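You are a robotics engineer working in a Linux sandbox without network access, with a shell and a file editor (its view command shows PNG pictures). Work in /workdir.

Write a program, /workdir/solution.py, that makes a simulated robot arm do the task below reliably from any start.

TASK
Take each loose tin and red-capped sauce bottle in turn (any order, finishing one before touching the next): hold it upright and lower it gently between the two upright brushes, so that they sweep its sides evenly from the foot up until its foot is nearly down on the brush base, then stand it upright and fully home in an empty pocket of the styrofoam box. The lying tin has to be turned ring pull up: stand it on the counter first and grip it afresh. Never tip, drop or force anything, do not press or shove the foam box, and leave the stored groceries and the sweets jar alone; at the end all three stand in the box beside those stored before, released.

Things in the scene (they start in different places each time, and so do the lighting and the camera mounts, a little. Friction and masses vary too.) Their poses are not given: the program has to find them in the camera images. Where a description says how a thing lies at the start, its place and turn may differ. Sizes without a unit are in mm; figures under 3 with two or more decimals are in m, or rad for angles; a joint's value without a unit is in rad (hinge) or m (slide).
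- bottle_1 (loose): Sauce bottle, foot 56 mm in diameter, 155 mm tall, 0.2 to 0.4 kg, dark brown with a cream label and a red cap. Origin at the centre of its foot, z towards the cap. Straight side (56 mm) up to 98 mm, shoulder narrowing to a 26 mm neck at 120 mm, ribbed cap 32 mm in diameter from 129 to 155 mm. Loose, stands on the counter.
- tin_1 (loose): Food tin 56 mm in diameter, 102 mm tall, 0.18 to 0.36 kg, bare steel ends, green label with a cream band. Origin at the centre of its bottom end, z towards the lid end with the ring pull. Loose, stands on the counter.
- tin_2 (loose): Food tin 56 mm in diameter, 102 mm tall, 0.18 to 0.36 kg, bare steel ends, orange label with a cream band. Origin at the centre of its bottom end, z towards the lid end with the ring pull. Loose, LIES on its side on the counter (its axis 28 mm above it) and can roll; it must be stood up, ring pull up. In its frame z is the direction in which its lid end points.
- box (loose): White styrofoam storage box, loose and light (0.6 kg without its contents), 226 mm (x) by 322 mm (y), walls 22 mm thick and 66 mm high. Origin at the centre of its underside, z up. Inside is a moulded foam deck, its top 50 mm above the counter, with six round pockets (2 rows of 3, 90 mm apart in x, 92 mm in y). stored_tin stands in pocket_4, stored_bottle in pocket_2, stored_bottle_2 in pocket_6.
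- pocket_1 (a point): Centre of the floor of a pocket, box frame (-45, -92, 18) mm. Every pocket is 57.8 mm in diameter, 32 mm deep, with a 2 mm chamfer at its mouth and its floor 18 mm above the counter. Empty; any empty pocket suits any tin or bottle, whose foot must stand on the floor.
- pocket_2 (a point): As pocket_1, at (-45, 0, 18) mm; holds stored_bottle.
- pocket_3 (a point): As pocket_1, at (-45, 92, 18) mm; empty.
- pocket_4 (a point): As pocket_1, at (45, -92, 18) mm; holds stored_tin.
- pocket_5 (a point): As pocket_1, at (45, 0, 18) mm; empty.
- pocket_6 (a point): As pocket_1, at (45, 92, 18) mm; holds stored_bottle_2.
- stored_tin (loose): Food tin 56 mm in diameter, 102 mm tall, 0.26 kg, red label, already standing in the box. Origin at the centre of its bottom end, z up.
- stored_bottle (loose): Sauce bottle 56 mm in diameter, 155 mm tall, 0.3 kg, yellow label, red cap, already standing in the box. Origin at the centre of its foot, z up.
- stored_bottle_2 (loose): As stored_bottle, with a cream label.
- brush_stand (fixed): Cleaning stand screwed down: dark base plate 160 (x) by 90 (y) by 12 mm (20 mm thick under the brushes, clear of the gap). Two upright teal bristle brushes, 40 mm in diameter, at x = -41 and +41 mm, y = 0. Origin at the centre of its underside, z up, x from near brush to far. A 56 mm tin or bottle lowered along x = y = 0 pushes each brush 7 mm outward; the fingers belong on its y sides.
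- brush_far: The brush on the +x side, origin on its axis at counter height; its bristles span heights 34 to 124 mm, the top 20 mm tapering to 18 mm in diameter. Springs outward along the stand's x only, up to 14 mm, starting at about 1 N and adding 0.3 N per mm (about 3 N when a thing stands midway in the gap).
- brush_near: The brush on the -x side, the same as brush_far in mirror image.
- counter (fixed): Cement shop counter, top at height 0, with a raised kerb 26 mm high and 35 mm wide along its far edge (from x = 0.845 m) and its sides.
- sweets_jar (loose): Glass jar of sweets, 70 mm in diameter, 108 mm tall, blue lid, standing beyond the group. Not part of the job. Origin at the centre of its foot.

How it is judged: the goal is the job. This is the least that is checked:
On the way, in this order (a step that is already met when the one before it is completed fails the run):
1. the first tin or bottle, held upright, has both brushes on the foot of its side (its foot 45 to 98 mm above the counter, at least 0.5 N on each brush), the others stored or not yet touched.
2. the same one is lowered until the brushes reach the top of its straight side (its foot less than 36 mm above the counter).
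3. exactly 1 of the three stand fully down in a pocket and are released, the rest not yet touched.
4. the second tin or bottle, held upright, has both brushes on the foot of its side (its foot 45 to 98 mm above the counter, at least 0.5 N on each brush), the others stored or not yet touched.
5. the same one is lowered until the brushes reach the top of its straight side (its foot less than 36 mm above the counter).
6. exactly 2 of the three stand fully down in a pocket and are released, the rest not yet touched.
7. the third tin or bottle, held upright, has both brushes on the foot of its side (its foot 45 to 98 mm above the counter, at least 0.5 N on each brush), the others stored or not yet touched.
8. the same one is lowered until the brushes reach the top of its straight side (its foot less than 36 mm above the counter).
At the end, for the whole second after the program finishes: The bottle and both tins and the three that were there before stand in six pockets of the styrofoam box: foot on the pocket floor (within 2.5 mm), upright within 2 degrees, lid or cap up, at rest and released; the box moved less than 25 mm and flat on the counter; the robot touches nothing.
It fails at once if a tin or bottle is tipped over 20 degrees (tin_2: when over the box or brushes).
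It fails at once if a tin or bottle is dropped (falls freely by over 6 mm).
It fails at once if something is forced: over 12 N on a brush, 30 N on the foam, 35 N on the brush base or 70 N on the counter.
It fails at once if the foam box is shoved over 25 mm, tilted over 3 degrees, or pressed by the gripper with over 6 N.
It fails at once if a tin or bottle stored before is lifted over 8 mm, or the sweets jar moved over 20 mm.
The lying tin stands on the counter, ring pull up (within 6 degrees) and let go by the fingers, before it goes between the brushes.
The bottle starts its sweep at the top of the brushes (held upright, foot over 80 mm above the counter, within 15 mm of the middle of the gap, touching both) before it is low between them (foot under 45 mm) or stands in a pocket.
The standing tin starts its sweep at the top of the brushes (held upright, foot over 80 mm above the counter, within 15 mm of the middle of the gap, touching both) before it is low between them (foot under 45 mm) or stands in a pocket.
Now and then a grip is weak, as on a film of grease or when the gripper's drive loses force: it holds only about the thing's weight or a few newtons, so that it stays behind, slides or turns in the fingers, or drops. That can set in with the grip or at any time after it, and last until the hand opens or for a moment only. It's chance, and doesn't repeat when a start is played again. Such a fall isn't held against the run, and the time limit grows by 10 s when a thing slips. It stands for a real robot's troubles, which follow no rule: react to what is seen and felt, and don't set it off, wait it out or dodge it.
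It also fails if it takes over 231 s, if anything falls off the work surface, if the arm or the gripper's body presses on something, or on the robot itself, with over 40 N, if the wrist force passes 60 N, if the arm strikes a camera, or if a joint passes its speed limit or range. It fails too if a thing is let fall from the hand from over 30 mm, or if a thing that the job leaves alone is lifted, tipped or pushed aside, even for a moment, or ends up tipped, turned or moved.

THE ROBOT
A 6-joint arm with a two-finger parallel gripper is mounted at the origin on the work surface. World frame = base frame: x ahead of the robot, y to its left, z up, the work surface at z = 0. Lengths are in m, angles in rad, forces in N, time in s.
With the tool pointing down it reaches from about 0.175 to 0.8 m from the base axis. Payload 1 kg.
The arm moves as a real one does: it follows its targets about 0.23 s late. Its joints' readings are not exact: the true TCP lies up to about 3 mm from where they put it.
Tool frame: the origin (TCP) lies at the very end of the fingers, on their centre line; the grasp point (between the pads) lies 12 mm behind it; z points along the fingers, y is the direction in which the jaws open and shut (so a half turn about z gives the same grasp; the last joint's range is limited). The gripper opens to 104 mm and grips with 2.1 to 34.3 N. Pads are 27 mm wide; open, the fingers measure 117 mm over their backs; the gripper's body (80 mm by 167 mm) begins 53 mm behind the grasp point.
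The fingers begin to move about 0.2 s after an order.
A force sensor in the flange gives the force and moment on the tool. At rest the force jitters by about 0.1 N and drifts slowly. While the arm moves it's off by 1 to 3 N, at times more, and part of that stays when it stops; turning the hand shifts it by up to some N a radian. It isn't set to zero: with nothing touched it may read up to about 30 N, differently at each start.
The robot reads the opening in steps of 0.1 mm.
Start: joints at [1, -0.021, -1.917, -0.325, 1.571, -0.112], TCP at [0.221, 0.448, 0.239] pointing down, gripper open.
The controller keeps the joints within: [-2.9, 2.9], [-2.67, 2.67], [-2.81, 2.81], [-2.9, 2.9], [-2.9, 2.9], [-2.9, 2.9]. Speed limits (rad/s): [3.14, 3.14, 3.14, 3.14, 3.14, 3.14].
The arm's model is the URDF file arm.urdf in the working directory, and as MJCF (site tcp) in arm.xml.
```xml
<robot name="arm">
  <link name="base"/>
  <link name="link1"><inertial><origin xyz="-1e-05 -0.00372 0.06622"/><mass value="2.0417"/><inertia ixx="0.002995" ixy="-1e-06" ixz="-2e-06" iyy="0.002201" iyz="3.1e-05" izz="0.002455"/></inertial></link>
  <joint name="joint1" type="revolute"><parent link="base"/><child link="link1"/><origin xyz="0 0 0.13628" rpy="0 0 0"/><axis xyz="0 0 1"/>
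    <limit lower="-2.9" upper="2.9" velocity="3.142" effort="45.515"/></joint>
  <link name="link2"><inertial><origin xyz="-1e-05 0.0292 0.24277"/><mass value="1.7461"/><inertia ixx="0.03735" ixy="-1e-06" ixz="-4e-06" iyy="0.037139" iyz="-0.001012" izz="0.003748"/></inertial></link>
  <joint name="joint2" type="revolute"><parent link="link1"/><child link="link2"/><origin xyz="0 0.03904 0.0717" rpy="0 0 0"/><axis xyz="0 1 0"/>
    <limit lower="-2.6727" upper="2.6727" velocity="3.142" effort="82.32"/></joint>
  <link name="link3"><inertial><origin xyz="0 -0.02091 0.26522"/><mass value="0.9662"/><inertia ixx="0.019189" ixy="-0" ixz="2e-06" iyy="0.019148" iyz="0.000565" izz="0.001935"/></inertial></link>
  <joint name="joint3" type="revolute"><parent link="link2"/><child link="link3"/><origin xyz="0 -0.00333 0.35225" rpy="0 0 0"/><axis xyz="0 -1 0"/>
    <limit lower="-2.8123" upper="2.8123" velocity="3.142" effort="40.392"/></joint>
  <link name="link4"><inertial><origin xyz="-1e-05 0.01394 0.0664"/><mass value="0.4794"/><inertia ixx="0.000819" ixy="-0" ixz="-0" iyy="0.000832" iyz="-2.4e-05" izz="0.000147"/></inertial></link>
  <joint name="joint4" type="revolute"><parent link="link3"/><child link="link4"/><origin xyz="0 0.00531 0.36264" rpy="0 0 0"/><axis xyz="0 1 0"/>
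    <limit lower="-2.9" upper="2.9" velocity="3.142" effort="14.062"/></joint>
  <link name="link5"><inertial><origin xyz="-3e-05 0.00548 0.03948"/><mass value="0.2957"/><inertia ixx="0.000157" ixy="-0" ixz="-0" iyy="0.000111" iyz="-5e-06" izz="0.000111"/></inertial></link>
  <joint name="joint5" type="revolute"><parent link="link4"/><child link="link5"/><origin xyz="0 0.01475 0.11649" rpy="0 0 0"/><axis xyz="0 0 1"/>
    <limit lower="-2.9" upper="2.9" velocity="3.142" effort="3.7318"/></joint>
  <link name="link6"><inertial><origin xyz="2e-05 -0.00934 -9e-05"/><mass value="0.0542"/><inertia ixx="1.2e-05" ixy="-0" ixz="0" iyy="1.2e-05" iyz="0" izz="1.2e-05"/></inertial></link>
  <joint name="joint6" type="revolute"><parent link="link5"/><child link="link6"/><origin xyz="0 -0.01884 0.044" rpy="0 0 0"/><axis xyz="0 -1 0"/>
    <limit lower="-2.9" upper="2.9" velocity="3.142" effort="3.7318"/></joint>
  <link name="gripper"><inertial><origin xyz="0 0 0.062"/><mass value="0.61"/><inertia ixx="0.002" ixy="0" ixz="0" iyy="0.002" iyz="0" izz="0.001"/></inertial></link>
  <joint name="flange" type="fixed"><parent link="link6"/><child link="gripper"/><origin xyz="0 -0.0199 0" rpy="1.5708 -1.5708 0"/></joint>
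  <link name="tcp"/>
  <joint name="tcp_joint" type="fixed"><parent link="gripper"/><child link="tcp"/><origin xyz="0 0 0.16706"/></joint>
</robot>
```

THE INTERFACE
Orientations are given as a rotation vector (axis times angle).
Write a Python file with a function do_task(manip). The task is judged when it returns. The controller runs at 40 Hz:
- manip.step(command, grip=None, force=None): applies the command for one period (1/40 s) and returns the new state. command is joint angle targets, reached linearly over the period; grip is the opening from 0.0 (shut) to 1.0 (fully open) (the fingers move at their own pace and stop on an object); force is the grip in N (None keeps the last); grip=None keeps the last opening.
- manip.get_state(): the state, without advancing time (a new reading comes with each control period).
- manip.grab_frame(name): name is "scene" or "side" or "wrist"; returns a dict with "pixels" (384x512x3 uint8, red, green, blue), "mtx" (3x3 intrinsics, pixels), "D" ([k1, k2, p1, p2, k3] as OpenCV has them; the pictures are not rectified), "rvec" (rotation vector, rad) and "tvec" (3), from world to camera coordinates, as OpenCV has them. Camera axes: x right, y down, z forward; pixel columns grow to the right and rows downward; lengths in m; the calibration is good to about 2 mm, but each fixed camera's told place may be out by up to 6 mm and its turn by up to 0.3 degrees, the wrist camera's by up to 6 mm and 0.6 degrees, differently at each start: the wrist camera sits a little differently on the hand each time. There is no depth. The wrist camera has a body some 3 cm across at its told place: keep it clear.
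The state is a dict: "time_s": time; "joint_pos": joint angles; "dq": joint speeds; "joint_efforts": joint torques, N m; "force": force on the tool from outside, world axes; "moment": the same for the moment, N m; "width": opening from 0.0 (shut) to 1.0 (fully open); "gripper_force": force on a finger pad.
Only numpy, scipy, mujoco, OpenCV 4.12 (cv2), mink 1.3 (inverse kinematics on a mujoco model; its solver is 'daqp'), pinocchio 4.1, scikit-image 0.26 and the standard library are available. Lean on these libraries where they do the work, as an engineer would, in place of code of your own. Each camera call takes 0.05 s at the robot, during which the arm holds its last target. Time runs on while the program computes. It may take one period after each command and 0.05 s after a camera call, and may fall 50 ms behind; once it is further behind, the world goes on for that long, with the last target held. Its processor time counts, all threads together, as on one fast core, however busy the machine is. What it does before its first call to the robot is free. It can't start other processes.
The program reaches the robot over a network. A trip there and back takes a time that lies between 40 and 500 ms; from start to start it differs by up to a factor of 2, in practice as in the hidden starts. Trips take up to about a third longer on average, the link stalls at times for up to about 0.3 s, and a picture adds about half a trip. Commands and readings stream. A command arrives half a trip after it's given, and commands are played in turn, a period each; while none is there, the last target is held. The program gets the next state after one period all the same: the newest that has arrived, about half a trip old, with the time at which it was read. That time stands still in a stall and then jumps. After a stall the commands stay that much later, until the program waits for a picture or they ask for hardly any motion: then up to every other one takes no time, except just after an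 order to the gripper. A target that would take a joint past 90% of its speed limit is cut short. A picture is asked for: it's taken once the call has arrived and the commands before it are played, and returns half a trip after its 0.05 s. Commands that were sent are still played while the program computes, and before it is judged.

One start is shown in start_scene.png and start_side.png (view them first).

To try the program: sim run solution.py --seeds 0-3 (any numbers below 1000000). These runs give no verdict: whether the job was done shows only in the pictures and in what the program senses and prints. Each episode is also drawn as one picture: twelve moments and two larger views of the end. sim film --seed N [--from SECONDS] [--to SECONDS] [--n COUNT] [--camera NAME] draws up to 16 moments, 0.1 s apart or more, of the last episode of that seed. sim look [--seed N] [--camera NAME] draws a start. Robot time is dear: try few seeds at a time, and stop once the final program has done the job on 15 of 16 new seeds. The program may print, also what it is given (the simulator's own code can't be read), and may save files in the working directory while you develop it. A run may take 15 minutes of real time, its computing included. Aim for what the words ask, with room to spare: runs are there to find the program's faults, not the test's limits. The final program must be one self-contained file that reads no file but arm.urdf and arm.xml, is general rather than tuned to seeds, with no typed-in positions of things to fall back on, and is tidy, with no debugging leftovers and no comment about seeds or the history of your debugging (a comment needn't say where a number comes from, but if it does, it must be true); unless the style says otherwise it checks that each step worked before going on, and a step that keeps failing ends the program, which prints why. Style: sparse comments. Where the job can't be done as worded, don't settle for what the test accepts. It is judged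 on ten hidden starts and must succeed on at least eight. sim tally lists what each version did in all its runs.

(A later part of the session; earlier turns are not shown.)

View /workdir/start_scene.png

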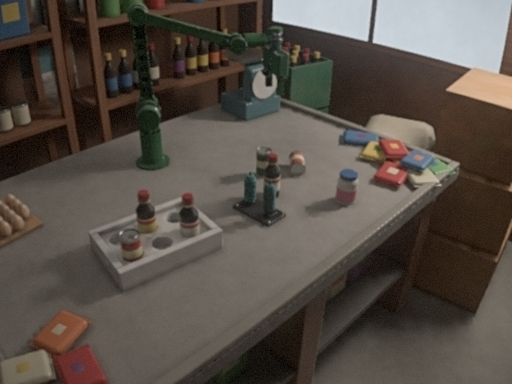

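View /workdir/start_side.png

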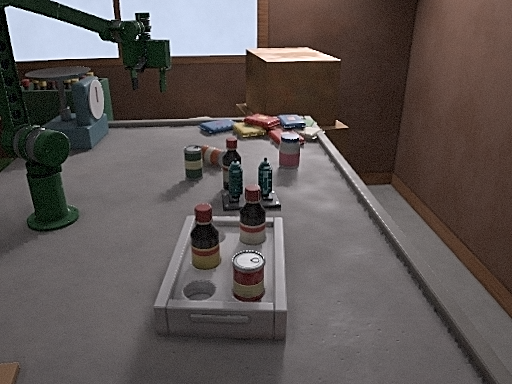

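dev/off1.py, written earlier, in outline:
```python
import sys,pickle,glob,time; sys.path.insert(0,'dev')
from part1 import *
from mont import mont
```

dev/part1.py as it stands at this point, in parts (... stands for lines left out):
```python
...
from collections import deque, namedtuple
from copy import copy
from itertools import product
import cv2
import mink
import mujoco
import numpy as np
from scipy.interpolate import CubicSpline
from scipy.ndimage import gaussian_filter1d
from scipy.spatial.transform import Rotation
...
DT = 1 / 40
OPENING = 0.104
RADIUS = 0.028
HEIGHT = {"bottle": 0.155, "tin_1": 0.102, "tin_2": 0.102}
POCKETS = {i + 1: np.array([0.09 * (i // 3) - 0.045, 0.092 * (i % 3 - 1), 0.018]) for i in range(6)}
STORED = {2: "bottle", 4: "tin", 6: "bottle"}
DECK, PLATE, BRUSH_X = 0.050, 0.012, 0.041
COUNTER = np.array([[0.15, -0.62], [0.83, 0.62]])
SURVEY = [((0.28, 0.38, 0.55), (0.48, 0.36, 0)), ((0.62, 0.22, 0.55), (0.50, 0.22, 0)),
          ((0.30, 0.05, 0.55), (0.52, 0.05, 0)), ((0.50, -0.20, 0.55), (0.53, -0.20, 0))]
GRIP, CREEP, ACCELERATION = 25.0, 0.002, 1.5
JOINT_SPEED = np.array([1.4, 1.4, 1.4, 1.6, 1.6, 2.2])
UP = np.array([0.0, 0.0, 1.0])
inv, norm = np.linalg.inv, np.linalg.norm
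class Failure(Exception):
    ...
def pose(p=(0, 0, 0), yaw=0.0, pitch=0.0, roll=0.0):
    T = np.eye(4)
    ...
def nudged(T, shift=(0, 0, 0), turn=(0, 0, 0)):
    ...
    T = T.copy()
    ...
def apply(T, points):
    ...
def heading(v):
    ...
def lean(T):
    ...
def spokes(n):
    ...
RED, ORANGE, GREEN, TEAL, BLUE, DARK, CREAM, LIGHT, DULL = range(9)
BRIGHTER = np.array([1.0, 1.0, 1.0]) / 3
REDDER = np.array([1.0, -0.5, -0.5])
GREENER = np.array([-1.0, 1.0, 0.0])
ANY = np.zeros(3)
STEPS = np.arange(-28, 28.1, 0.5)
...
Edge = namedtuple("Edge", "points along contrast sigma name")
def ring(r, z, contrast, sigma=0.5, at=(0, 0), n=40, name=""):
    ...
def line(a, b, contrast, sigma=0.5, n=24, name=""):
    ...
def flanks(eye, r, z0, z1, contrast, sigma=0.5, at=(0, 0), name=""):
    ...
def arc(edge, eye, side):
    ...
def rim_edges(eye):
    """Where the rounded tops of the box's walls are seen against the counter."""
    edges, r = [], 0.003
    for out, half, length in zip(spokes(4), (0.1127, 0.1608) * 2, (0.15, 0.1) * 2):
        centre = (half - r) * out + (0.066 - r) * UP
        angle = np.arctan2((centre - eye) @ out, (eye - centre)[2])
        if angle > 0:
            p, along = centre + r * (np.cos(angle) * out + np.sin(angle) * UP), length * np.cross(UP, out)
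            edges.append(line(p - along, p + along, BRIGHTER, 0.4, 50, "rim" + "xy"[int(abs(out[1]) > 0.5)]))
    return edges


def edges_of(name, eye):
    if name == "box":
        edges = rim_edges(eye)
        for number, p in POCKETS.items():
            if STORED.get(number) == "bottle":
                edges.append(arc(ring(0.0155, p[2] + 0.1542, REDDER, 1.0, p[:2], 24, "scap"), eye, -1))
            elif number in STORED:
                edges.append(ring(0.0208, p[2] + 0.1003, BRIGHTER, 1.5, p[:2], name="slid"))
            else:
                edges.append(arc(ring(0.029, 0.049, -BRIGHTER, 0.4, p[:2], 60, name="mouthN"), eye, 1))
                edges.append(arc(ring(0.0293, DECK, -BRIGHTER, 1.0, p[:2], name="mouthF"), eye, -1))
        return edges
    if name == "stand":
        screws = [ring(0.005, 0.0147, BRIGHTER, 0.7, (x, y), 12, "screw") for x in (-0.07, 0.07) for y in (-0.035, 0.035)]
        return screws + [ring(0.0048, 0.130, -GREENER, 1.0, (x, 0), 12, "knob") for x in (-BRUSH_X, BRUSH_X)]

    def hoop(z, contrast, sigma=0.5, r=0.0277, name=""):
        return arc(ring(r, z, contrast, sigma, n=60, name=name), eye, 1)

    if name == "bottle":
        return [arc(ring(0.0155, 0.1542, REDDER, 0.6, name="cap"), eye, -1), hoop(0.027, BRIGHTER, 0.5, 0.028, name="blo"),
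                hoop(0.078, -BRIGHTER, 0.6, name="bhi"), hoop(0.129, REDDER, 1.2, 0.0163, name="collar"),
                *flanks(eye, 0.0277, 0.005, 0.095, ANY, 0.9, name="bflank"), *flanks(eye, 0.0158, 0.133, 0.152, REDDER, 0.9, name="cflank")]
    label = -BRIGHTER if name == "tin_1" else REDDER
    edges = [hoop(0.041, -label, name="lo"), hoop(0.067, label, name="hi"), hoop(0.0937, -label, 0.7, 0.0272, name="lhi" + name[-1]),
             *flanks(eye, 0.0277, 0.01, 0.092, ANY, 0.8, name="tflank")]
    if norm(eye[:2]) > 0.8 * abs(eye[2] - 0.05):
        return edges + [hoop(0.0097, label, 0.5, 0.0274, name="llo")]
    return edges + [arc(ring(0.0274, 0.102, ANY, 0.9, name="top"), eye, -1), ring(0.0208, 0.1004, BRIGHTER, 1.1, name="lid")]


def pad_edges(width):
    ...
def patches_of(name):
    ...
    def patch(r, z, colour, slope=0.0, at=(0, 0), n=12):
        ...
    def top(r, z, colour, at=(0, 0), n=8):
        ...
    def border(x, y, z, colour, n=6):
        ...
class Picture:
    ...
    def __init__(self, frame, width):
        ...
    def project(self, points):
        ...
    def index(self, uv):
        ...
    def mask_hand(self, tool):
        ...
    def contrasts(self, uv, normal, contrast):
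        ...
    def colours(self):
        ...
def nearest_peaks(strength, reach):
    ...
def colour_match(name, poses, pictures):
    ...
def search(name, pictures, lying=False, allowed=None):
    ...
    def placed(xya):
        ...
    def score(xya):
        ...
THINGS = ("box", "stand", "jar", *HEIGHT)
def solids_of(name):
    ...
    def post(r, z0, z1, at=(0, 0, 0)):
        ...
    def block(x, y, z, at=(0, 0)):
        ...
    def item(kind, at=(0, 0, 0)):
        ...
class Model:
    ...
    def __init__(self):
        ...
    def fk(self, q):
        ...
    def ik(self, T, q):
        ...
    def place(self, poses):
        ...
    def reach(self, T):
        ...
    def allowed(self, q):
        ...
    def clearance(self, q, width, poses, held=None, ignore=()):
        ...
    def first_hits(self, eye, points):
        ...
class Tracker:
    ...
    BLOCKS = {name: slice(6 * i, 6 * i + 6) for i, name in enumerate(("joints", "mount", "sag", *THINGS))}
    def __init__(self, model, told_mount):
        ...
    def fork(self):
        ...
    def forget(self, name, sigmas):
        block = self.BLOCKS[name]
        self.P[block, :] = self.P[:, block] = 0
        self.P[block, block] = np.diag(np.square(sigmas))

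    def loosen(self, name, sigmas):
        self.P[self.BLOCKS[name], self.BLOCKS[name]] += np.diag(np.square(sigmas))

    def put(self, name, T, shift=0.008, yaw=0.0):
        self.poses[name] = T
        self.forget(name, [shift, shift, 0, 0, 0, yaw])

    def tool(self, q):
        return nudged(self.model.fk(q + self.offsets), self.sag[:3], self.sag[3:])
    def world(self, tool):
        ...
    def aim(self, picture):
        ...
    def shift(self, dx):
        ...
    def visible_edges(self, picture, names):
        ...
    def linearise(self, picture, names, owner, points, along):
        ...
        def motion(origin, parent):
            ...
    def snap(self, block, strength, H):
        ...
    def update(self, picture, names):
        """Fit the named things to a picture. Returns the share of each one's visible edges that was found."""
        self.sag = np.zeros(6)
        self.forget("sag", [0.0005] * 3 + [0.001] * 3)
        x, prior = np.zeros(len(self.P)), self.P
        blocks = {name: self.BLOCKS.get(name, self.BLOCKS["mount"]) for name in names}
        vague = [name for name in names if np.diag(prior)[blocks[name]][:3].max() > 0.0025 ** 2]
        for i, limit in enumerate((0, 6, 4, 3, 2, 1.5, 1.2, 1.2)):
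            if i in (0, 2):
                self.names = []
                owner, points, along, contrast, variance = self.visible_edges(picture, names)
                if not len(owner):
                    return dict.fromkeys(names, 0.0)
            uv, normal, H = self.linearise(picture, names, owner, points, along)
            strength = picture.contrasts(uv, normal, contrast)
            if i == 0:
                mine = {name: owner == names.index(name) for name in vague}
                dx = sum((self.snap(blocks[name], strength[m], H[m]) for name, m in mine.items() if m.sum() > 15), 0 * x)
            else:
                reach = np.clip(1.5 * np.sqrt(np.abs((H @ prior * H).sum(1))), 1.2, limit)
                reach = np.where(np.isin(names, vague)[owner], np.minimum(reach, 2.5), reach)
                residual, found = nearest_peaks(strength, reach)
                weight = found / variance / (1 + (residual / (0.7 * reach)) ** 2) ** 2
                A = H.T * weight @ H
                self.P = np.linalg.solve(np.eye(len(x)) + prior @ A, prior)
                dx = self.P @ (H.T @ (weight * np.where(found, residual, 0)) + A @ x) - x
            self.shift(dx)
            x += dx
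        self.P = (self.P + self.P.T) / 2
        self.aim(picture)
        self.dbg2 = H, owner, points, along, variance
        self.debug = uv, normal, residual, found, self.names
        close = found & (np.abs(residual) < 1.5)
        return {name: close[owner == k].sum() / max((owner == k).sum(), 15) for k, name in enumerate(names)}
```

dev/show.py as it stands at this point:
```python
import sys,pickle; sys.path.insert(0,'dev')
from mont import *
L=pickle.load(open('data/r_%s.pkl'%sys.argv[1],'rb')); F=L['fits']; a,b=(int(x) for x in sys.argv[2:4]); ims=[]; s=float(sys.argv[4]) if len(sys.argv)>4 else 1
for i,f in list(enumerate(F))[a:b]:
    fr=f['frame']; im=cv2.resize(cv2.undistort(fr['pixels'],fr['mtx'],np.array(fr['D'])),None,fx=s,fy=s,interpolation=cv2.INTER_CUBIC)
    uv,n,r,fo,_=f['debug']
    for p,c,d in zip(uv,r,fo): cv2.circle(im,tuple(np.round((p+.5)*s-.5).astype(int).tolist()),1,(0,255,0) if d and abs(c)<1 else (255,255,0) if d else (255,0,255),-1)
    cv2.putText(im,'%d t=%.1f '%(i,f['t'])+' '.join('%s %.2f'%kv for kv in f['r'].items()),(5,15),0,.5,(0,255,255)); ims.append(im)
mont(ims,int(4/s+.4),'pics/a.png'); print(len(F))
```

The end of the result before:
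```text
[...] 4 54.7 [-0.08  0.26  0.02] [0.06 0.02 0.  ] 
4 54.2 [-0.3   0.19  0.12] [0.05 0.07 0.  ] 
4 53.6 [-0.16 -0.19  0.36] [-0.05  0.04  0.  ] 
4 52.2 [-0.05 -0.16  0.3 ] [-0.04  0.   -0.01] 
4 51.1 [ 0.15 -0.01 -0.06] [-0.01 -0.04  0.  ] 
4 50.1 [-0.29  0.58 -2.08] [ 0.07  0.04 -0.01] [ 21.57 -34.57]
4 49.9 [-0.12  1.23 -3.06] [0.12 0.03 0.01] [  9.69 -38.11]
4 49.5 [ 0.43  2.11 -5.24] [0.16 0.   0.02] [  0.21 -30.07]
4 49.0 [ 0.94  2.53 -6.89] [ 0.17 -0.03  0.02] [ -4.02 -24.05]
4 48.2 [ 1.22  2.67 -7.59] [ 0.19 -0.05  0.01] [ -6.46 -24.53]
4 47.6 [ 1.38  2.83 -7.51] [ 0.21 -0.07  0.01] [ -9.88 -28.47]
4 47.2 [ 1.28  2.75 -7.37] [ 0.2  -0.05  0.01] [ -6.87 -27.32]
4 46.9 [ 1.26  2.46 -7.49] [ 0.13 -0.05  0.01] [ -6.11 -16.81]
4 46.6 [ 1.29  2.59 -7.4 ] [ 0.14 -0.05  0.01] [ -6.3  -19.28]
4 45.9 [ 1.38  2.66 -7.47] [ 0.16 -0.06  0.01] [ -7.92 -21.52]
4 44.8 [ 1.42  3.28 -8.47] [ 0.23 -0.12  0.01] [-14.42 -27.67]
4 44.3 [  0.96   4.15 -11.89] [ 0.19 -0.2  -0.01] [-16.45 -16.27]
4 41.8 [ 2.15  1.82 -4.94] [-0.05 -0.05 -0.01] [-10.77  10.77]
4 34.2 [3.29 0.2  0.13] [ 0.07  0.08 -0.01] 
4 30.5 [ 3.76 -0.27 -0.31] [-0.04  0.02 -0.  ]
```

```bash
cd /workdir; python - <<'E'
s=open('dev/part1.py').read()
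def rep(a,b):
    global s
    assert a in s,a; s=s.replace(a,b)
rep('''    def put(self''','''    def let_slip(self, slide, turn):
        """Allow the held thing to have slid along itself and turned about the pads."""
        T = self.poses[self.held]
        y = np.array([0.0, 1.0, 0.0])
        modes = np.array([np.r_[slide * T[:3, 2], 0 * y], np.r_[slide / 4 * np.cross(y, T[:3, 2]), 0 * y],
                          turn * np.r_[np.cross(y, T[:3, 3] + 0.012 * UP), y]])
        self.forget(self.held, [0.0002] * 3 + [0.001] * 3)
        self.P[self.BLOCKS[self.held], self.BLOCKS[self.held]] += modes.T @ modes

    def put(self''')
rep('hoop(0.027, BRIGHTER, 0.5, 0.028, name="blo")','hoop(0.0285, BRIGHTER, 0.5, 0.0282, name="blo")')
rep('hoop(0.078, -BRIGHTER, 0.6, name="bhi")','hoop(0.0775, -BRIGHTER, 0.6, name="bhi")')
rep('ring(0.0155, 0.1542, REDDER, 0.6','ring(0.0154, 0.1544, REDDER, 0.6')
rep("(0.1127, 0.1608) * 2","(0.1127, 0.161) * 2")
rep('''            edges.append(line(p - along, p + along, BRIGHTER, 0.4, 50, "rim" + "xy"[int(abs(out[1]) > 0.5)]))''',
'''            # From nearly above, an end wall's handle shows just beyond its edge.
            for a, b in ((-1, -0.6), (0.6, 1)) if abs(out[1]) > 0.5 and angle < 0.3 else ((-1, 1),):
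                edges.append(line(p + a * along, p + b * along, BRIGHTER, 0.4, int(25 * (b - a)), "rim" + "xy"[int(abs(out[1]) > 0.5)]))''')
open('dev/part1.py','w').write(s)
E
cat > dev/slip.py <<'E'
import sys,pickle; sys.path.insert(0,'dev')
from off1 import *
np.set_printoptions(precision=1,suppress=True,linewidth=220,legacy='1.25')
m=Model()
for si in sys.argv[1:]:
    L=pickle.load(open('data/r_%s.pkl'%si,'rb')); F=L['fits']
    tm=inv(m.fk(L['calls'][0][1]['joint_pos']))@Picture(F[0]['frame'],.1).told; tr=Tracker(m,tm)
    for i,f in enumerate(F):
        n=f['held']; p=Picture(f['frame'],f['width']); p.q=f['q']; tr.held=n
        names=[k for k in f['names'] if k in('box','stand','pads')]
        for k,T in f['poses'].items():
            if k in ('box','stand') and k not in tr.poses and k in names: tr.put(k,T,.006,.05)
            elif k in HEIGHT and not (k==n and k in f['names']): tr.poses[k]=T
        if names: tr.update(p,names)
        if not n or f['names']!=[n]: continue
        if tr.poses[n][2,2]>-.5 or tr.poses[n][2,3]<.02 or abs(tr.poses[n][0,3])>.002 or F[i-1]['held']!=n:
            nx=[g for g in F[i:] if g['held']==n and g['names']!=[n]]
            if f['poses'][n][2,2]>-.9:
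                if F[i-1]['held']!=n: T0=inv(m.fk(f['q']+f['offsets']))@raised(F[i-1]['poses'][n],.015) if 0 else inv(m.fk(f['q']+f['offsets']))@nudged(F[i-1]['poses'][n],.015*UP); T0[1,3]=0
                tr.poses[n]=T0
            else: tr.poses[n]=nx[0]['poses'][n]
        T0=tr.poses[n]; out=[]
        for sl,tu in ((0,0),(.003,0),(.008,0),(.016,0),(0,.04),(0,-.12)):
            t=tr.fork(); c=-.012*UP
            t.poses[n]=pose(c)@pose(pitch=tu)@pose(-c)@T0@pose(sl*UP); S=t.poses[n]; t.let_slip(.0015,.01); sh=t.update(p,[n])[n]
            d=(inv(S)@t.poses[n]); o='%.2f %5.1f %5.1f %3.0f'%(sh,(t.poses[n][:3,3]-S[:3,3])@np.cross((0,1,0),S[:3,2])*1e3,d[2,3]*1e3,lean(d)*1e3); out.append(o)
        print(si,i,n[-1],' | '.join(out))
E
python dev/slip.py 1 2 3 4
```

```text
1 5 e 0.85   0.0  -0.2   0 | 0.84  -0.0  -2.4   1 | 0.87  -1.1  -1.7   4 | 0.57  -0.3   1.5   5 | 0.59  -0.9  -0.1   5 | 0.48   0.4   0.7   2
1 6 e 0.79   0.2  -0.8   0 | 0.80   0.1  -3.2   1 | 0.79  -1.0  -1.9   4 | 0.53   0.6   1.1   2 | 0.35   0.2  -0.5   2 | 0.45  -1.5   0.2  11
1 8 e 0.79  -0.1  -0.6   2 | 0.72  -0.1  -3.0   0 | 0.74  -1.6  -1.5   8 | 0.57   0.8   0.8   4 | 0.56  -2.0  -0.0  11 | 0.45   1.8   0.2  11
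1 9 e 0.80   0.1  -0.7   0 | 0.82   0.1  -3.1   1 | 0.82  -1.0  -1.9   4 | 0.55   0.9   1.0   4 | 0.40   0.3  -0.5   3 | 0.39  -0.7   0.1   5
1 10 e 0.74  -0.1  -0.3   1 | 0.71  -0.0  -2.9   1 | 0.68  -1.1  -1.9   6 | 0.48   0.5   1.1   2 | 0.54   0.9  -0.2   6 | 0.46  -0.7   0.5   6
1 12 e 0.75  -0.2  -0.1   2 | 0.77  -0.1  -2.8   0 | 0.82  -1.3  -1.6   6 | 0.53   1.0   0.9   5 | 0.45   1.2  -0.2   8 | 0.49  -0.7   0.5   6
1 16 1 0.95  -0.4  -0.0   5 | 0.90  -0.5  -1.7   3 | 0.51  -0.6  -1.0   4 | 0.36   0.5  -0.5   7 | 0.92   2.5  -0.3  27 | 0.44  -0.5  -1.2   1
1 17 1 0.94  -0.3   0.0   4 | 0.90  -0.4  -1.8   2 | 0.55   0.2  -0.4   5 | 0.43   0.3  -0.5   6 | 0.93   2.5  -0.4  28 | 0.42  -0.2  -0.7   4
1 19 1 0.93  -0.5  -0.0   6 | 0.81  -0.6  -1.6   4 | 0.67  -0.2  -0.5   0 | 0.41   0.4  -0.6   8 | 0.87   2.1  -0.8  22 | 0.39   0.8   0.7   8
1 20 1 0.94  -0.3  -0.0   4 | 0.91  -0.5  -1.7   2 | 0.57   0.0  -0.4   4 | 0.41  -0.0  -1.3   4 | 0.93   2.5  -0.3  28 | 0.42  -0.1  -0.9   4
1 21 1 0.86  -0.7  -0.4   8 | 0.88  -0.8  -2.0   6 | 0.57  -0.1  -0.2   0 | 0.37  -0.1   0.0   1 | 0.86   2.2  -0.9  25 | 0.31   0.2  -0.2   2
1 23 1 0.92  -0.6   0.0   6 | 0.93  -0.7  -1.4   3 | 0.51  -0.0   0.2   1 | 0.37  -0.3  -0.3   1 | 0.95   2.3  -0.7  27 | 0.28   0.1  -0.4   1
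2 5 e 0.84   0.5  -0.6   1 | 0.85   0.5  -2.9   2 | 0.72  -1.1  -0.5   6 | 0.43   0.4   1.0   1 | 0.51  -1.0  -0.0   6 | 0.70  -2.6   0.7  16
2 6 e 0.84   0.4  -0.3   0 | 0.85   0.4  -2.8   2 | 0.78  -0.8  -1.9   3 | 0.49  -2.3  -0.7  15 | 0.55   0.5   0.1   3 | 0.65  -2.5   0.8  16
2 8 e 0.78   0.3  -0.1   0 | 0.78   0.3  -2.6   1 | 0.63  -1.3  -0.7   8 | 0.35  -2.7  -1.3  18 | 0.42   0.1   0.2   1 | 0.74  -2.3   0.9  16
2 9 e 0.84   0.4  -0.3   0 | 0.85   0.4  -2.8   2 | 0.83  -0.8  -1.9   3 | 0.53  -2.4  -0.7  16 | 0.45   0.7   0.0   4 | 0.68  -2.5   0.9  17
2 10 e 0.81   0.6  -0.1   2 | 0.79   0.6  -2.7   4 | 0.80  -0.6  -2.0   2 | 0.36  -1.1  -0.6   7 | 0.53  -1.1   0.2   8 | 0.69  -2.5   1.0  16
2 12 e 0.82   0.4  -0.1   1 | 0.81   0.4  -2.6   3 | 0.78  -0.8  -1.8   3 | 0.20  -0.8  -0.3   6 | 0.50   0.8   0.2   5 | 0.70  -2.3   0.9  16
2 16 1 0.88  -0.3  -0.7   9 | 0.84  -0.4  -2.3   6 | 0.46  -0.3  -1.2   1 | 0.43   0.4   0.4   5 | 0.85   2.6  -0.8  25 | 0.42  -1.0  -0.7   5
2 17 1 0.84  -0.4  -0.3   9 | 0.84  -0.6  -2.1   7 | 0.50  -0.6  -1.7   4 | 0.28   0.0   0.0   1 | 0.86   2.5  -0.8  24 | 0.40  -1.0  -0.7   5
2 19 1 0.76  -0.5   0.1   8 | 0.78  -0.6  -1.9   5 | 0.48  -0.0  -1.3   1 | 0.33   0.7  -0.0   7 | 0.77   1.8  -0.2  19 | 0.42  -0.9  -0.8   4
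2 20 1 0.84  -0.4  -0.3   9 | 0.83  -0.6  -2.0   6 | 0.44  -0.3  -1.7   1 | 0.26   0.1   0.1   1 | 0.87   2.5  -0.8  24 | 0.43  -0.8  -0.7   2
2 21 1 0.89  -0.3  -0.3   7 | 0.89  -0.4  -2.3   5 | 0.37  -0.3  -0.4   2 | 0.30   0.0  -0.8   2 | 0.90   2.7  -0.7  27 | 0.34  -1.2  -0.0   6
2 23 1 0.89  -0.3  -0.4   7 | 0.89  -0.4  -2.3   5 | 0.36  -0.3  -0.4   2 | 0.26   0.1  -0.7   3 | 0.91   2.7  -0.6  28 | 0.35  -1.2  -0.0   6
2 30 2 0.96   1.5   1.6  16 | 0.96   1.5  -1.3  17 | 0.17   0.1  -1.6   1 | 0.15   0.1  -1.2   1 | 0.62   2.3   0.9  25 | 0.55  -1.9   2.1  23
2 31 2 0.81   1.8   1.5  19 | 0.82   1.9  -1.4  21 | 0.13   0.2   0.2   2 | 0.12   0.1  -0.9   1 | 0.54   0.9   0.4  11 | 0.58  -2.0   2.4  25
2 33 2 0.86  -0.4  -0.7   5 | 0.90  -0.6  -2.5   4 | 0.37  -0.5  -2.9   1 | 0.19  -0.2   0.6   5 | 0.88   2.4  -0.9  26 | 0.39  -1.7  -0.4   9
2 34 2 0.88  -0.4  -0.9   6 | 0.87  -0.6  -2.6   4 | 0.35  -0.5  -2.6   1 | 0.21  -0.3   0.8   5 | 0.90   2.4  -1.2  25 | 0.43  -1.5  -0.8   9
2 36 2 0.81  -0.4  -0.6   5 | 0.91  -0.6  -2.3   4 | 0.26  -0.8  -2.4   5 | 0.15  -0.1  -0.8   1 | 0.90   2.0  -1.0  22 | 0.46  -1.5   0.2   9
2 37 2 0.88  -0.4  -0.9   6 | 0.88  -0.6  -2.6   4 | 0.33  -0.4  -2.8   1 | 0.20  -0.2   0.2   3 | 0.89   2.4  -1.2  26 | 0.43  -1.4  -0.8   8
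2 38 2 0.83  -0.5  -1.1   5 | 0.76  -0.6  -2.6   2 | 0.32  -0.2  -1.2   0 | 0.23  -0.1   0.6   3 | 0.82   2.4  -1.5  27 | 0.31  -0.7  -0.6   3
2 40 2 0.85  -0.6  -0.8   6 | 0.80  -0.7  -2.9   5 | 0.27   0.1  -0.9   3 | 0.20  -0.1   0.7   2 | 0.85   2.4  -1.3  27 | 0.26  -0.3  -0.9   3
3 5 e 0.82   0.0  -0.4   1 | 0.84   0.0  -3.0   1 | 0.65  -1.3  -1.7   7 | 0.54   0.7   1.7   2 | 0.56  -1.1  -0.1   7 | 0.63   0.6   0.0   4
3 6 e 0.81   0.1  -0.3   0 | 0.81   0.1  -2.9   2 | 0.73  -1.2  -1.9   6 | 0.57   0.9   1.7   4 | 0.52   1.3  -0.4   9 | 0.60   0.6   0.0   3
3 8 e 0.77  -0.0  -0.2   1 | 0.75   0.0  -2.9   1 | 0.46  -2.3   0.6  15 | 0.63   1.3   1.4   8 | 0.57  -0.1  -0.1   0 | 0.57   1.4   0.1   9
3 9 e 0.81   0.0  -0.4   1 | 0.82   0.0  -3.0   1 | 0.69  -1.3  -1.8   7 | 0.57   0.6   1.9   2 | 0.56   1.5  -0.3  10 | 0.52   0.6   0.1   4
3 10 e 0.77   0.1  -0.0   0 | 0.75   0.1  -2.6   2 | 0.47  -1.1  -1.1   7 | 0.46   0.8   1.5   3 | 0.66   0.7  -0.0   5 | 0.55  -0.5   0.3   4
3 12 e 0.79  -0.3   0.1   2 | 0.81  -0.3  -2.5   0 | 0.54  -1.7  -1.1  10 | 0.56   0.8   1.8   3 | 0.53   0.6  -0.1   4 | 0.54  -0.6   0.4   5
3 16 1 0.93  -0.4  -0.1   7 | 0.86  -0.5  -1.8   4 | 0.43  -0.5  -0.8   3 | 0.31  -0.3  -0.3   3 | 0.88   2.5  -0.3  28 | 0.42  -1.3   0.2   8
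3 17 1 0.88  -0.4  -0.0   6 | 0.82  -0.6  -1.7   3 | 0.48  -0.3  -0.5   0 | 0.40  -0.2  -0.2   3 | 0.86   2.5  -0.2  28 | 0.31  -0.3   0.3   1
3 19 1 0.81  -0.4  -0.1   6 | 0.73  -0.6  -1.4   4 | 0.58   0.6  -0.6   8 | 0.47  -0.2  -0.2   3 | 0.77   1.9  -0.3  21 | 0.52  -0.5   0.3   5
3 20 1 0.86  -0.4  -0.1   6 | 0.83  -0.5  -1.9   3 | 0.44  -0.3  -0.7   1 | 0.28  -0.2  -0.2   2 | 0.88   2.6  -0.3  28 | 0.47  -1.0   0.3   5
3 21 1 0.88  -0.6  -0.4   8 | 0.84  -0.7  -2.7   7 | 0.54   0.4  -0.3   3 | 0.47   0.3  -0.8   4 | 0.90   2.4  -0.9  26 | 0.43   0.5  -0.1   1
3 23 1 0.91  -0.5  -0.2   6 | 0.87  -0.6  -2.2   4 | 0.58  -0.3  -0.4   4 | 0.39   0.2  -0.5   3 | 0.93   2.3  -0.5  27 | 0.35  -0.7  -0.0   5
3 30 2 0.96   1.4  -0.1  17 | 0.96   1.4  -3.0  18 | 0.19   0.4  -0.3   4 | 0.15   0.3  -0.8   3 | 0.83   2.7  -0.7  31 | 0.83  -4.1   1.2  49
3 31 2 0.86   1.5  -0.2  17 | 0.83   1.5  -3.1  19 | 0.13   0.1  -0.7   1 | 0.13   0.1  -0.8   1 | 0.61   1.6  -1.1  20 | 0.73  -3.0   0.9  38
3 33 2 0.90  -0.5  -0.5   3 | 0.83  -0.5  -2.9   1 | 0.24  -0.4  -1.2   2 | 0.18  -0.3   0.7   4 | 0.82   2.3  -0.9  27 | 0.28  -0.9   0.1   4
3 34 2 0.85  -0.6  -0.4   5 | 0.84  -0.7  -2.7   3 | 0.24  -0.3  -1.2   0 | 0.13  -0.4   0.1   3 | 0.83   2.2  -0.8  27 | 0.25  -0.0  -0.0   1
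3 36 2 0.81  -0.5  -0.3   3 | 0.74  -0.5  -2.5   1 | 0.27  -1.0  -1.9   6 | 0.11  -0.4  -0.2   2 | 0.76   1.8  -0.6  23 | 0.36  -0.4   0.1   3
3 37 2 0.86  -0.6  -0.4   5 | 0.85  -0.6  -2.7   2 | 0.27  -0.4  -1.7   0 | 0.17  -0.4   0.6   5 | 0.84   2.3  -0.9  27 | 0.19  -0.3  -0.0   2
3 38 2 0.93  -0.5  -0.9   4 | 0.90  -0.6  -3.1   2 | 0.23  -0.2  -1.4   1 | 0.18  -0.2   0.7   4 | 0.87   2.3  -1.1  28 | 0.25   0.1   0.0   0
3 40 2 0.96  -0.5  -1.1   4 | 0.93  -0.6  -3.2   2 | 0.25  -0.3  -1.1   0 | 0.22  -0.2   2.1   7 | 0.93   2.3  -1.2  27 | 0.24  -0.4   0.3   1
4 5 e 0.84   0.5  -0.4   1 | 0.84   0.5  -3.0   3 | 0.85  -0.7  -1.5   2 | 0.43  -1.9  -0.5  14 | 0.62  -0.9   0.0   5 | 0.53  -0.9   0.4   6
4 6 e 0.82   0.5   0.0   2 | 0.80   0.5  -2.6   3 | 0.77  -0.7  -1.6   3 | 0.56   0.6   1.2   1 | 0.46  -0.1   0.4   0 | 0.65  -0.2   0.6   3
4 8 e 0.80   0.6   0.2   2 | 0.84   0.6  -2.5   4 | 0.62  -0.8  -0.7   5 | 0.38  -2.6  -0.5  18 | 0.62  -1.3   0.6   8 | 0.71   0.6   0.7   2
4 9 e 0.81   0.5  -0.0   2 | 0.78   0.5  -2.6   4 | 0.76  -0.7  -1.6   3 | 0.59   0.8   1.6   3 | 0.53  -0.6   0.3   4 | 0.66  -0.2   0.5   3
4 10 e 0.69   0.3  -0.0   1 | 0.69   0.3  -2.5   2 | 0.62  -0.9  -1.3   5 | 0.31  -0.1   0.7   2 | 0.58   1.1   0.2   7 | 0.47  -1.5   0.7  11
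4 12 e 0.73   0.3   0.0   0 | 0.70   0.2  -2.5   2 | 0.65  -0.9  -1.4   4 | 0.33  -0.4   0.3   4 | 0.54   1.2   0.2   8 | 0.50  -1.1   0.8   9
4 16 1 0.94  -0.5  -0.0   8 | 0.91  -0.6  -1.9   6 | 0.53  -1.5  -1.6  16 | 0.25  -0.1  -0.7   1 | 0.94   2.4  -0.5  26 | 0.23  -0.1  -0.3   0
4 17 1 0.94  -0.6  -0.3   8 | 0.85  -0.7  -1.8   6 | 0.47  -1.3  -1.2  13 | 0.30  -0.1  -0.2   1 | 0.92   2.4  -0.7  26 | 0.16  -0.2   0.0   2
4 19 1 0.93  -0.3  -0.1   5 | 0.78  -0.5  -1.4   1 | 0.61  -1.7  -1.2  16 | 0.30   0.4  -0.3   7 | 0.89   1.9  -0.7  21 | 0.41   0.1  -0.0   4
4 20 1 0.94  -0.2  -0.4   4 | 0.86  -0.4  -1.8   1 | 0.47  -1.1  -1.6  10 | 0.25  -0.1   0.2   1 | 0.91   2.8  -0.8  30 | 0.26  -0.3  -0.1   1
4 21 1 0.94  -0.3  -0.8   5 | 0.86  -0.5  -2.1   3 | 0.40   0.2  -0.3   2 | 0.39   0.3   0.3   2 | 0.94   2.6  -1.2  28 | 0.23   0.7  -0.0   5
4 23 1 0.90  -0.3  -0.3   4 | 0.89  -0.5  -1.8   2 | 0.41  -0.2  -0.3   1 | 0.30  -0.2  -0.1   0 | 0.92   2.7  -0.8  30 | 0.23   0.5  -0.0   4
4 30 2 0.87   1.9   1.4  21 | 0.89   2.0  -1.5  24 | 0.14   0.2  -0.8   2 | 0.12   0.1  -1.0   1 | 0.60   1.7   0.2  17 | 0.72  -3.2   2.7  40
4 31 2 0.83   2.2   1.3  24 | 0.85   2.3  -1.6  26 | 0.19  -0.3  -1.0   2 | 0.11  -0.2  -1.0   2 | 0.56   1.1  -0.1  11 | 0.75  -3.0   2.6  38
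4 33 2 0.92  -0.5  -0.7   4 | 0.88  -0.6  -2.4   2 | 0.25  -0.7  -1.5   3 | 0.19   0.1   0.3   0 | 0.91   2.3  -0.9  27 | 0.20  -0.1  -0.4   2
4 34 2 0.92  -0.6  -0.8   6 | 0.93  -0.7  -2.4   4 | 0.19  -0.7  -1.7   2 | 0.18   0.2  -0.4   2 | 0.91   2.1  -1.0  24 | 0.18  -0.7   0.4   3
4 36 2 0.90  -0.3  -0.3   2 | 0.88  -0.3  -2.2   0 | 0.33  -1.1  -2.8   4 | 0.26  -0.1   0.6   1 | 0.93   2.2  -1.3  24 | 0.33  -1.3  -0.4   5
4 37 2 0.93  -0.6  -0.7   6 | 0.93  -0.7  -2.8   4 | 0.21  -0.7  -2.0   1 | 0.18  -0.0  -0.3   0 | 0.92   2.2  -1.0  25 | 0.19  -0.6   0.3   2
4 38 2 0.93  -0.5  -1.1   5 | 0.91  -0.5  -3.0   3 | 0.33  -1.0  -2.7   3 | 0.15  -0.0   1.6   5 | 0.93   2.5  -1.5  29 | 0.26   0.0  -0.0   1
4 40 2 0.94  -0.5  -0.8   5 | 0.91  -0.6  -2.6   3 | 0.21  -0.8  -1.6   5 | 0.16   0.1   1.5   3 | 0.94   2.5  -1.4  29 | 0.25  -0.4   0.1   1
```

```bash
cd /workdir; python - <<'E'
s=open('dev/part1.py').read()
def rep(a,b):
    global s
    assert a in s,a; s=s.replace(a,b)
rep('''        modes = np.array([np.r_[slide * T[:3, 2], 0 * y], np.r_[slide / 4 * np.cross(y, T[:3, 2]), 0 * y],
                          turn * np.r_[np.cross(y, T[:3, 3] + 0.012 * UP), y]])
        self.forget(self.held, [0.0002] * 3 + [0.001] * 3)''','''        modes = np.array([slide * np.r_[T[:3, 2], 0 * y], turn * np.r_[np.cross(y, T[:3, 3] + 0.012 * UP), y]])
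        self.forget(self.held, [0.0005, 0.0002, 0.0005, 0.001, 0.001, 0.001])''')
rep('hoop(0.129, REDDER, 1.2, 0.0163, name="collar"),','hoop(0.1295, REDDER, 0.9, 0.0163, name="collar"), hoop(0.127, BRIGHTER, 0.7, 0.0168, name="collar2"),')
rep("        close = found &","        self.score = np.sqrt(np.clip(strength[:, np.abs(STEPS) <= 1].max(1), 0, 16)).mean()\n        close = found &")
open('dev/part1.py','w').write(s)
s=open('dev/slip.py').read()
a=s.index("        for sl,tu in")
s=s[:a]+'''        for sl,tu in ((0,0),(-.003,0),(-.008,0),(-.016,0),(0,.04),(0,-.12)):
            c=-.012*UP; S=pose(c)@pose(pitch=tu)@pose(-c)@T0@pose(-sl*UP); o=[]
            for a in ((.0015,.01),(.009,.06)):
                t=tr.fork(); t.poses[n]=S; t.let_slip(*a); sh=t.update(p,[n])[n]; o.append(t.score)
            d=inv(T0)@t.poses[n]; out.append('%.2f %.2f %5.1f %5.1f'%(o[1],o[1]/o[0],(t.poses[n][:3,3]-T0[:3,3])@np.cross((0,1,0),T0[:3,2])*1e3,d[2,3]*1e3))
        print(si,i,n[-1],' | '.join(out))
'''
open('dev/slip.py','w').write(s)
E
python dev/ba2.py 1 2 3 4 | grep -E "coll|'b|'cap"; python dev/slip.py 1 2 4
```

```text
('bflank', 'r') -0.19 +- 0.1 n 116 rms 0.80
('bhi', 'r') -0.11 +- 0.15 n 361 rms 0.64
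('bhi', 'z') -0.61 +- 0.89 n 361 rms 0.64
('blo', 'r') 0.19 +- 0.14 n 383 rms 0.40
('blo', 'z') 0.71 +- 1.03 n 383 rms 0.40
('cap', 'r') -0.16 +- 0.15 n 236 rms 0.51
('cap', 'z') 0.08 +- 0.56 n 236 rms 0.51
('collar', 'r') 0.1 +- 0.16 n 295 rms 0.98
('collar', 'z') 0.92 +- 0.76 n 295 rms 0.98
('collar2', 'r') 0.76 +- 0.13 n 370 rms 0.77
('collar2', 'z') -0.26 +- 0.67 n 370 rms 0.77
1 5 e 3.51 1.00  -0.0   0.3 | 3.49 0.98   0.0   0.2 | 3.49 1.20   0.0   0.2 | 3.53 1.57   0.0  -0.0 | 3.51 1.28   0.0   0.0 | 3.53 2.32   0.1   0.6
1 6 e 3.40 1.00   0.1  -0.6 | 3.40 1.00   0.2  -0.6 | 3.38 1.23   0.2  -0.6 | 3.40 1.61   0.2  -0.7 | 3.40 1.36   0.1  -0.6 | 3.41 2.21   0.2  -0.5
1 8 e 3.43 1.00  -0.2  -0.4 | 3.45 1.01  -0.2  -0.4 | 3.40 1.41  -0.2  -0.4 | 3.41 1.58  -0.1  -0.6 | 3.44 1.18  -0.2  -0.5 | 3.40 1.88  -0.3   0.3
1 9 e 3.43 1.00   0.2  -0.6 | 3.44 0.99   0.2  -0.6 | 3.41 1.22   0.2  -0.6 | 3.43 1.62   0.2  -0.7 | 3.43 1.37   0.2  -0.6 | 3.43 2.28   0.2  -0.5
1 10 e 2.85 1.09  -4.7   0.2 | 2.85 1.08  -4.7   0.1 | 2.87 1.34  -4.7   0.1 | 2.83 1.49  -4.5  -0.3 | 2.84 0.99  -4.7   0.0 | 2.85 1.55  -4.6   0.5
1 12 e 3.07 1.00  -0.2   0.4 | 3.06 0.99  -0.2   0.4 | 3.10 1.22  -0.2   0.1 | 3.06 1.49  -0.2   0.0 | 3.06 1.09  -0.2   0.4 | 2.85 1.67  -4.2   0.7
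1 16 1 3.82 1.00  -0.4  -0.3 | 3.81 1.02  -0.4  -0.2 | 3.81 1.37  -0.4  -0.1 | 3.80 2.46  -0.4   0.0 | 3.81 1.04  -0.4  -0.2 | 3.82 1.88  -0.3  -0.4
1 17 1 3.80 1.00  -0.4  -0.2 | 3.80 1.01  -0.4  -0.2 | 3.80 1.55  -0.4  -0.2 | 3.81 2.20  -0.4  -0.1 | 3.80 1.00  -0.4  -0.3 | 3.80 1.91  -0.3  -0.4
1 19 1 3.67 1.00  -0.6  -0.6 | 3.68 1.03  -0.6  -0.6 | 3.67 1.24  -0.6  -0.4 | 3.24 1.58  -2.6   2.3 | 3.67 1.00  -0.6  -0.4 | 3.69 2.04  -0.5  -0.8
1 20 1 3.82 1.00  -0.3  -0.2 | 3.82 1.02  -0.3  -0.2 | 3.82 1.54  -0.3  -0.1 | 3.83 2.11  -0.4   0.2 | 3.82 1.01  -0.3  -0.2 | 3.82 1.86  -0.2  -0.5
1 21 1 3.40 1.01  -0.7  -1.0 | 3.40 1.01  -0.7  -1.0 | 3.39 1.50  -0.7  -1.0 | 3.39 2.10  -0.7  -0.9 | 3.39 1.00  -0.7  -0.9 | 3.39 3.18  -0.7  -1.1
1 23 1 3.61 1.01  -0.6  -0.8 | 3.59 1.01  -0.6  -0.1 | 3.59 1.75  -0.7   0.0 | 3.60 2.46  -0.7   0.1 | 3.60 0.99  -0.6  -0.2 | 3.63 3.10  -0.5  -1.4
2 5 e 3.79 1.00   0.6  -0.6 | 3.79 1.00   0.6  -0.5 | 3.80 1.24   0.6  -0.7 | 3.81 1.52   0.5  -0.8 | 3.79 1.40   0.6  -0.6 | 3.77 1.45   0.6  -0.3
2 6 e 3.86 1.00   0.5  -0.2 | 3.86 1.00   0.4  -0.2 | 3.87 1.26   0.4  -0.3 | 3.87 1.72   0.4  -0.3 | 3.87 1.15   0.4  -0.3 | 3.85 1.48   0.5   0.1
2 8 e 3.77 1.00   0.2   0.3 | 3.78 1.00   0.2   0.2 | 3.79 1.42   0.2   0.2 | 3.81 2.16   0.3  -0.1 | 3.79 1.16   0.2   0.1 | 3.75 1.38   0.2   0.8
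2 9 e 3.86 1.00   0.5  -0.2 | 3.87 1.00   0.5  -0.3 | 3.87 1.27   0.5  -0.3 | 3.87 1.74   0.4  -0.4 | 3.87 1.16   0.4  -0.3 | 3.86 1.47   0.5  -0.2
2 10 e 3.70 1.00   0.6   0.1 | 3.69 1.00   0.6   0.1 | 3.69 1.32   0.6   0.1 | 3.71 1.62   0.6   0.1 | 3.70 1.32   0.6   0.1 | 3.68 1.46   0.7   0.5
2 12 e 3.68 1.00   0.4   0.2 | 3.68 1.00   0.4   0.2 | 3.69 1.29   0.4   0.2 | 3.70 1.79   0.4   0.2 | 3.69 1.25   0.4   0.2 | 3.67 1.42   0.5   0.6
2 16 1 3.34 0.99  -0.4  -0.9 | 3.34 1.01  -0.4  -0.9 | 3.33 1.54  -0.4  -0.9 | 3.37 1.81  -0.5  -0.9 | 3.33 1.00  -0.4  -0.9 | 3.35 1.62  -0.4  -1.0
2 17 1 3.55 1.02  -0.4  -1.6 | 3.53 1.06  -0.4  -1.6 | 3.52 1.16  -0.4  -1.5 | 3.35 2.09  -0.6  -0.1 | 3.52 1.02  -0.4  -1.3 | 3.58 1.83  -0.3  -2.0
2 19 1 3.41 1.07  -0.6  -1.4 | 3.37 1.08  -0.6  -1.4 | 3.15 1.25  -0.7  -0.0 | 2.58 1.47  -2.6   2.2 | 3.37 1.02  -0.6  -1.1 | 3.48 1.60  -0.4  -2.0
2 20 1 3.52 1.02  -0.4  -1.3 | 3.51 1.07  -0.4  -1.4 | 3.49 1.17  -0.5  -1.2 | 3.48 2.16  -0.5  -0.9 | 3.49 1.00  -0.5  -1.1 | 3.58 1.77  -0.3  -2.1
2 21 1 3.58 1.00  -0.3  -1.0 | 3.58 0.98  -0.3  -0.8 | 3.58 2.02  -0.3  -0.8 | 3.57 3.00  -0.4  -0.8 | 3.58 1.03  -0.3  -0.5 | 3.59 2.30  -0.3  -0.6
2 23 1 3.75 1.00  -0.3  -0.8 | 3.74 0.99  -0.3  -0.7 | 3.74 1.99  -0.3  -0.7 | 3.74 3.07  -0.3  -0.8 | 3.74 1.02  -0.3  -0.7 | 3.74 2.38  -0.3  -0.6
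2 30 2 3.24 1.00   1.7   1.9 | 3.24 1.00   1.7   2.0 | 3.23 3.02   1.7   2.0 | 1.14 1.52   2.1   4.4 | 3.24 1.00   1.7   1.9 | 3.23 1.14   1.8   2.1
2 31 2 3.06 0.99   2.4   2.1 | 3.06 0.99   2.4   2.1 | 3.05 3.38   2.3   2.2 | 0.88 1.06   3.5  14.5 | 3.06 1.16   2.4   2.0 | 3.05 1.07   2.4   2.3
2 33 2 3.33 1.03  -0.3  -1.9 | 3.32 1.04  -0.4  -1.8 | 3.30 1.06  -0.4  -1.6 | 3.31 3.38  -0.4  -1.8 | 3.30 1.01  -0.4  -1.7 | 3.45 1.78  -0.2  -2.9
2 34 2 3.40 1.03  -0.4  -2.1 | 3.41 1.05  -0.4  -2.0 | 3.36 1.12  -0.4  -1.8 | 3.33 3.16  -0.5  -1.5 | 3.43 1.03  -0.4  -2.4 | 3.46 1.78  -0.3  -2.8
2 36 2 3.30 1.01  -0.5  -1.9 | 3.31 1.03  -0.6  -1.9 | 3.31 1.27  -0.5  -1.8 | 3.32 2.73  -0.5  -1.2 | 3.33 1.01  -0.5  -2.5 | 3.33 1.73  -0.3  -2.9
2 37 2 3.37 1.02  -0.4  -1.9 | 3.37 1.04  -0.4  -1.8 | 3.36 1.12  -0.4  -1.8 | 3.35 3.03  -0.4  -1.8 | 3.43 1.03  -0.4  -2.3 | 3.46 1.81  -0.3  -2.8
2 38 2 2.54 0.99  -0.6  -1.4 | 2.54 1.07  -0.5  -1.4 | 2.54 1.78  -0.5  -1.7 | 2.55 2.67  -0.5  -1.8 | 2.57 1.01  -0.5  -1.4 | 2.56 2.02  -0.5  -1.5
2 40 2 2.50 0.98  -0.6  -1.4 | 2.50 1.04  -0.6  -1.4 | 2.52 1.94  -0.6  -1.4 | 2.45 2.70  -0.6  -1.4 | 2.50 1.01  -0.6  -1.4 | 2.52 2.07  -0.5  -1.7
4 5 e 3.47 1.00   0.6  -0.2 | 3.47 1.01   0.6  -0.3 | 3.48 1.30   0.6  -0.2 | 3.48 1.51   0.6  -0.2 | 3.48 1.31   0.6  -0.3 | 3.47 1.88   0.6  -0.2
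4 6 e 3.37 1.00   0.6   0.3 | 3.37 1.00   0.6   0.3 | 3.37 1.23   0.6   0.4 | 3.33 1.52   0.6   0.3 | 3.37 1.24   0.5   0.2 | 3.36 1.62   0.6   0.7
4 8 e 3.45 1.01   0.7   0.6 | 3.43 1.00   0.6   0.6 | 3.45 1.34   0.7   0.7 | 3.44 1.83   0.7   0.6 | 3.44 1.15   0.6   0.5 | 3.44 1.43   0.8   0.9
4 9 e 3.36 1.00   0.6   0.3 | 3.36 1.00   0.6   0.3 | 3.36 1.24   0.6   0.4 | 3.37 1.45   0.6   0.4 | 3.37 1.27   0.6   0.2 | 3.34 1.64   0.6   0.6
4 10 e 2.98 1.03  -4.5   0.7 | 2.99 1.03  -4.5   0.6 | 2.99 1.34  -4.5   0.5 | 2.99 1.49  -4.4   0.5 | 2.99 1.00  -4.5   0.7 | 2.99 1.31  -4.4   0.8
4 12 e 3.10 1.00   0.2   0.9 | 3.09 1.00   0.2   1.0 | 3.11 1.24   0.2   0.9 | 3.10 1.36   0.3   0.4 | 3.11 1.08   0.2   0.8 | 2.91 1.34  -3.9   0.8
4 16 1 3.58 1.01  -0.6  -0.4 | 3.59 1.01  -0.6  -0.4 | 3.59 1.36  -0.6  -0.5 | 3.59 3.05  -0.6  -0.4 | 3.58 1.00  -0.6  -0.4 | 3.59 2.33  -0.6  -0.4
4 17 1 3.66 1.00  -0.6  -0.8 | 3.65 1.05  -0.6  -0.5 | 3.66 1.51  -0.6  -0.8 | 3.66 2.86  -0.6  -0.8 | 3.65 1.00  -0.6  -0.5 | 3.67 2.26  -0.5  -1.5
4 19 1 3.72 1.02  -0.3  -0.8 | 3.71 1.10  -0.3  -0.7 | 3.72 1.35  -0.4  -0.9 | 3.71 2.33  -0.4  -0.9 | 3.71 1.03  -0.4  -0.6 | 3.75 2.04  -0.2  -1.8
4 20 1 3.67 1.00  -0.2  -0.7 | 3.67 1.06  -0.2  -0.7 | 3.67 1.46  -0.2  -0.7 | 3.66 3.14  -0.2  -0.7 | 3.67 1.01  -0.2  -0.7 | 3.65 2.28   0.1  -2.7
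4 21 1 3.61 1.00  -0.3  -1.1 | 3.62 1.06  -0.3  -1.1 | 3.61 2.05  -0.3  -1.0 | 3.52 2.73  -0.4  -0.3 | 3.61 1.00  -0.3  -1.1 | 3.62 3.36  -0.2  -1.4
4 23 1 3.69 1.00  -0.3  -0.6 | 3.70 1.05  -0.3  -0.6 | 3.70 2.14  -0.3  -0.6 | 3.71 2.86  -0.3  -0.6 | 3.69 0.99  -0.3  -0.6 | 3.77 3.44  -0.1  -1.9
4 30 2 3.14 1.00   2.4   1.9 | 3.14 1.00   2.4   1.9 | 3.13 3.85   2.4   2.1 | 0.75 1.16   3.9   9.0 | 3.14 1.07   2.4   1.8 | 3.13 1.03   2.4   2.0
4 31 2 2.59 1.00   2.7   1.8 | 2.58 1.00   2.7   1.8 | 2.58 2.87   2.7   1.9 | 0.87 1.35   2.9  10.4 | 2.59 1.21   2.7   1.7 | 2.58 1.02   2.8   2.0
4 33 2 2.64 0.99  -0.4  -1.8 | 2.64 1.01  -0.3  -1.6 | 2.65 1.41  -0.3  -1.7 | 2.69 3.10  -0.4  -0.8 | 2.65 0.97  -0.4  -1.5 | 2.66 2.12  -0.3  -1.9
4 34 2 2.52 1.00  -0.6  -1.2 | 2.52 1.00  -0.6  -1.2 | 2.51 1.21  -0.7  -1.7 | 2.54 3.22  -0.6  -1.7 | 2.52 0.99  -0.7  -1.2 | 2.52 2.17  -0.6  -1.2
4 36 2 3.16 0.99  -0.4  -1.2 | 3.15 0.99  -0.3  -1.2 | 3.13 1.40  -0.3  -1.0 | 3.22 3.42  -0.4  -0.5 | 3.23 1.02  -0.5  -0.8 | 3.13 2.43  -0.1  -1.6
4 37 2 2.52 1.00  -0.6  -1.4 | 2.52 1.00  -0.6  -1.6 | 2.49 1.24  -0.5  -2.2 | 2.51 3.26  -0.6  -2.4 | 2.52 0.99  -0.6  -1.4 | 2.49 2.14  -0.5  -2.5
4 38 2 2.54 1.00  -0.5  -1.5 | 2.54 1.02  -0.5  -1.6 | 2.52 1.33  -0.5  -1.1 | 2.54 2.63  -0.4  -2.0 | 2.53 1.00  -0.5  -1.1 | 2.54 2.05  -0.4  -1.6
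4 40 2 2.61 1.00  -0.5  -1.5 | 2.61 1.03  -0.5  -1.5 | 2.61 1.40  -0.5  -1.3 | 2.60 2.76  -0.6  -0.8 | 2.61 1.01  -0.5  -1.4 | 2.60 1.99  -0.4  -1.2
```

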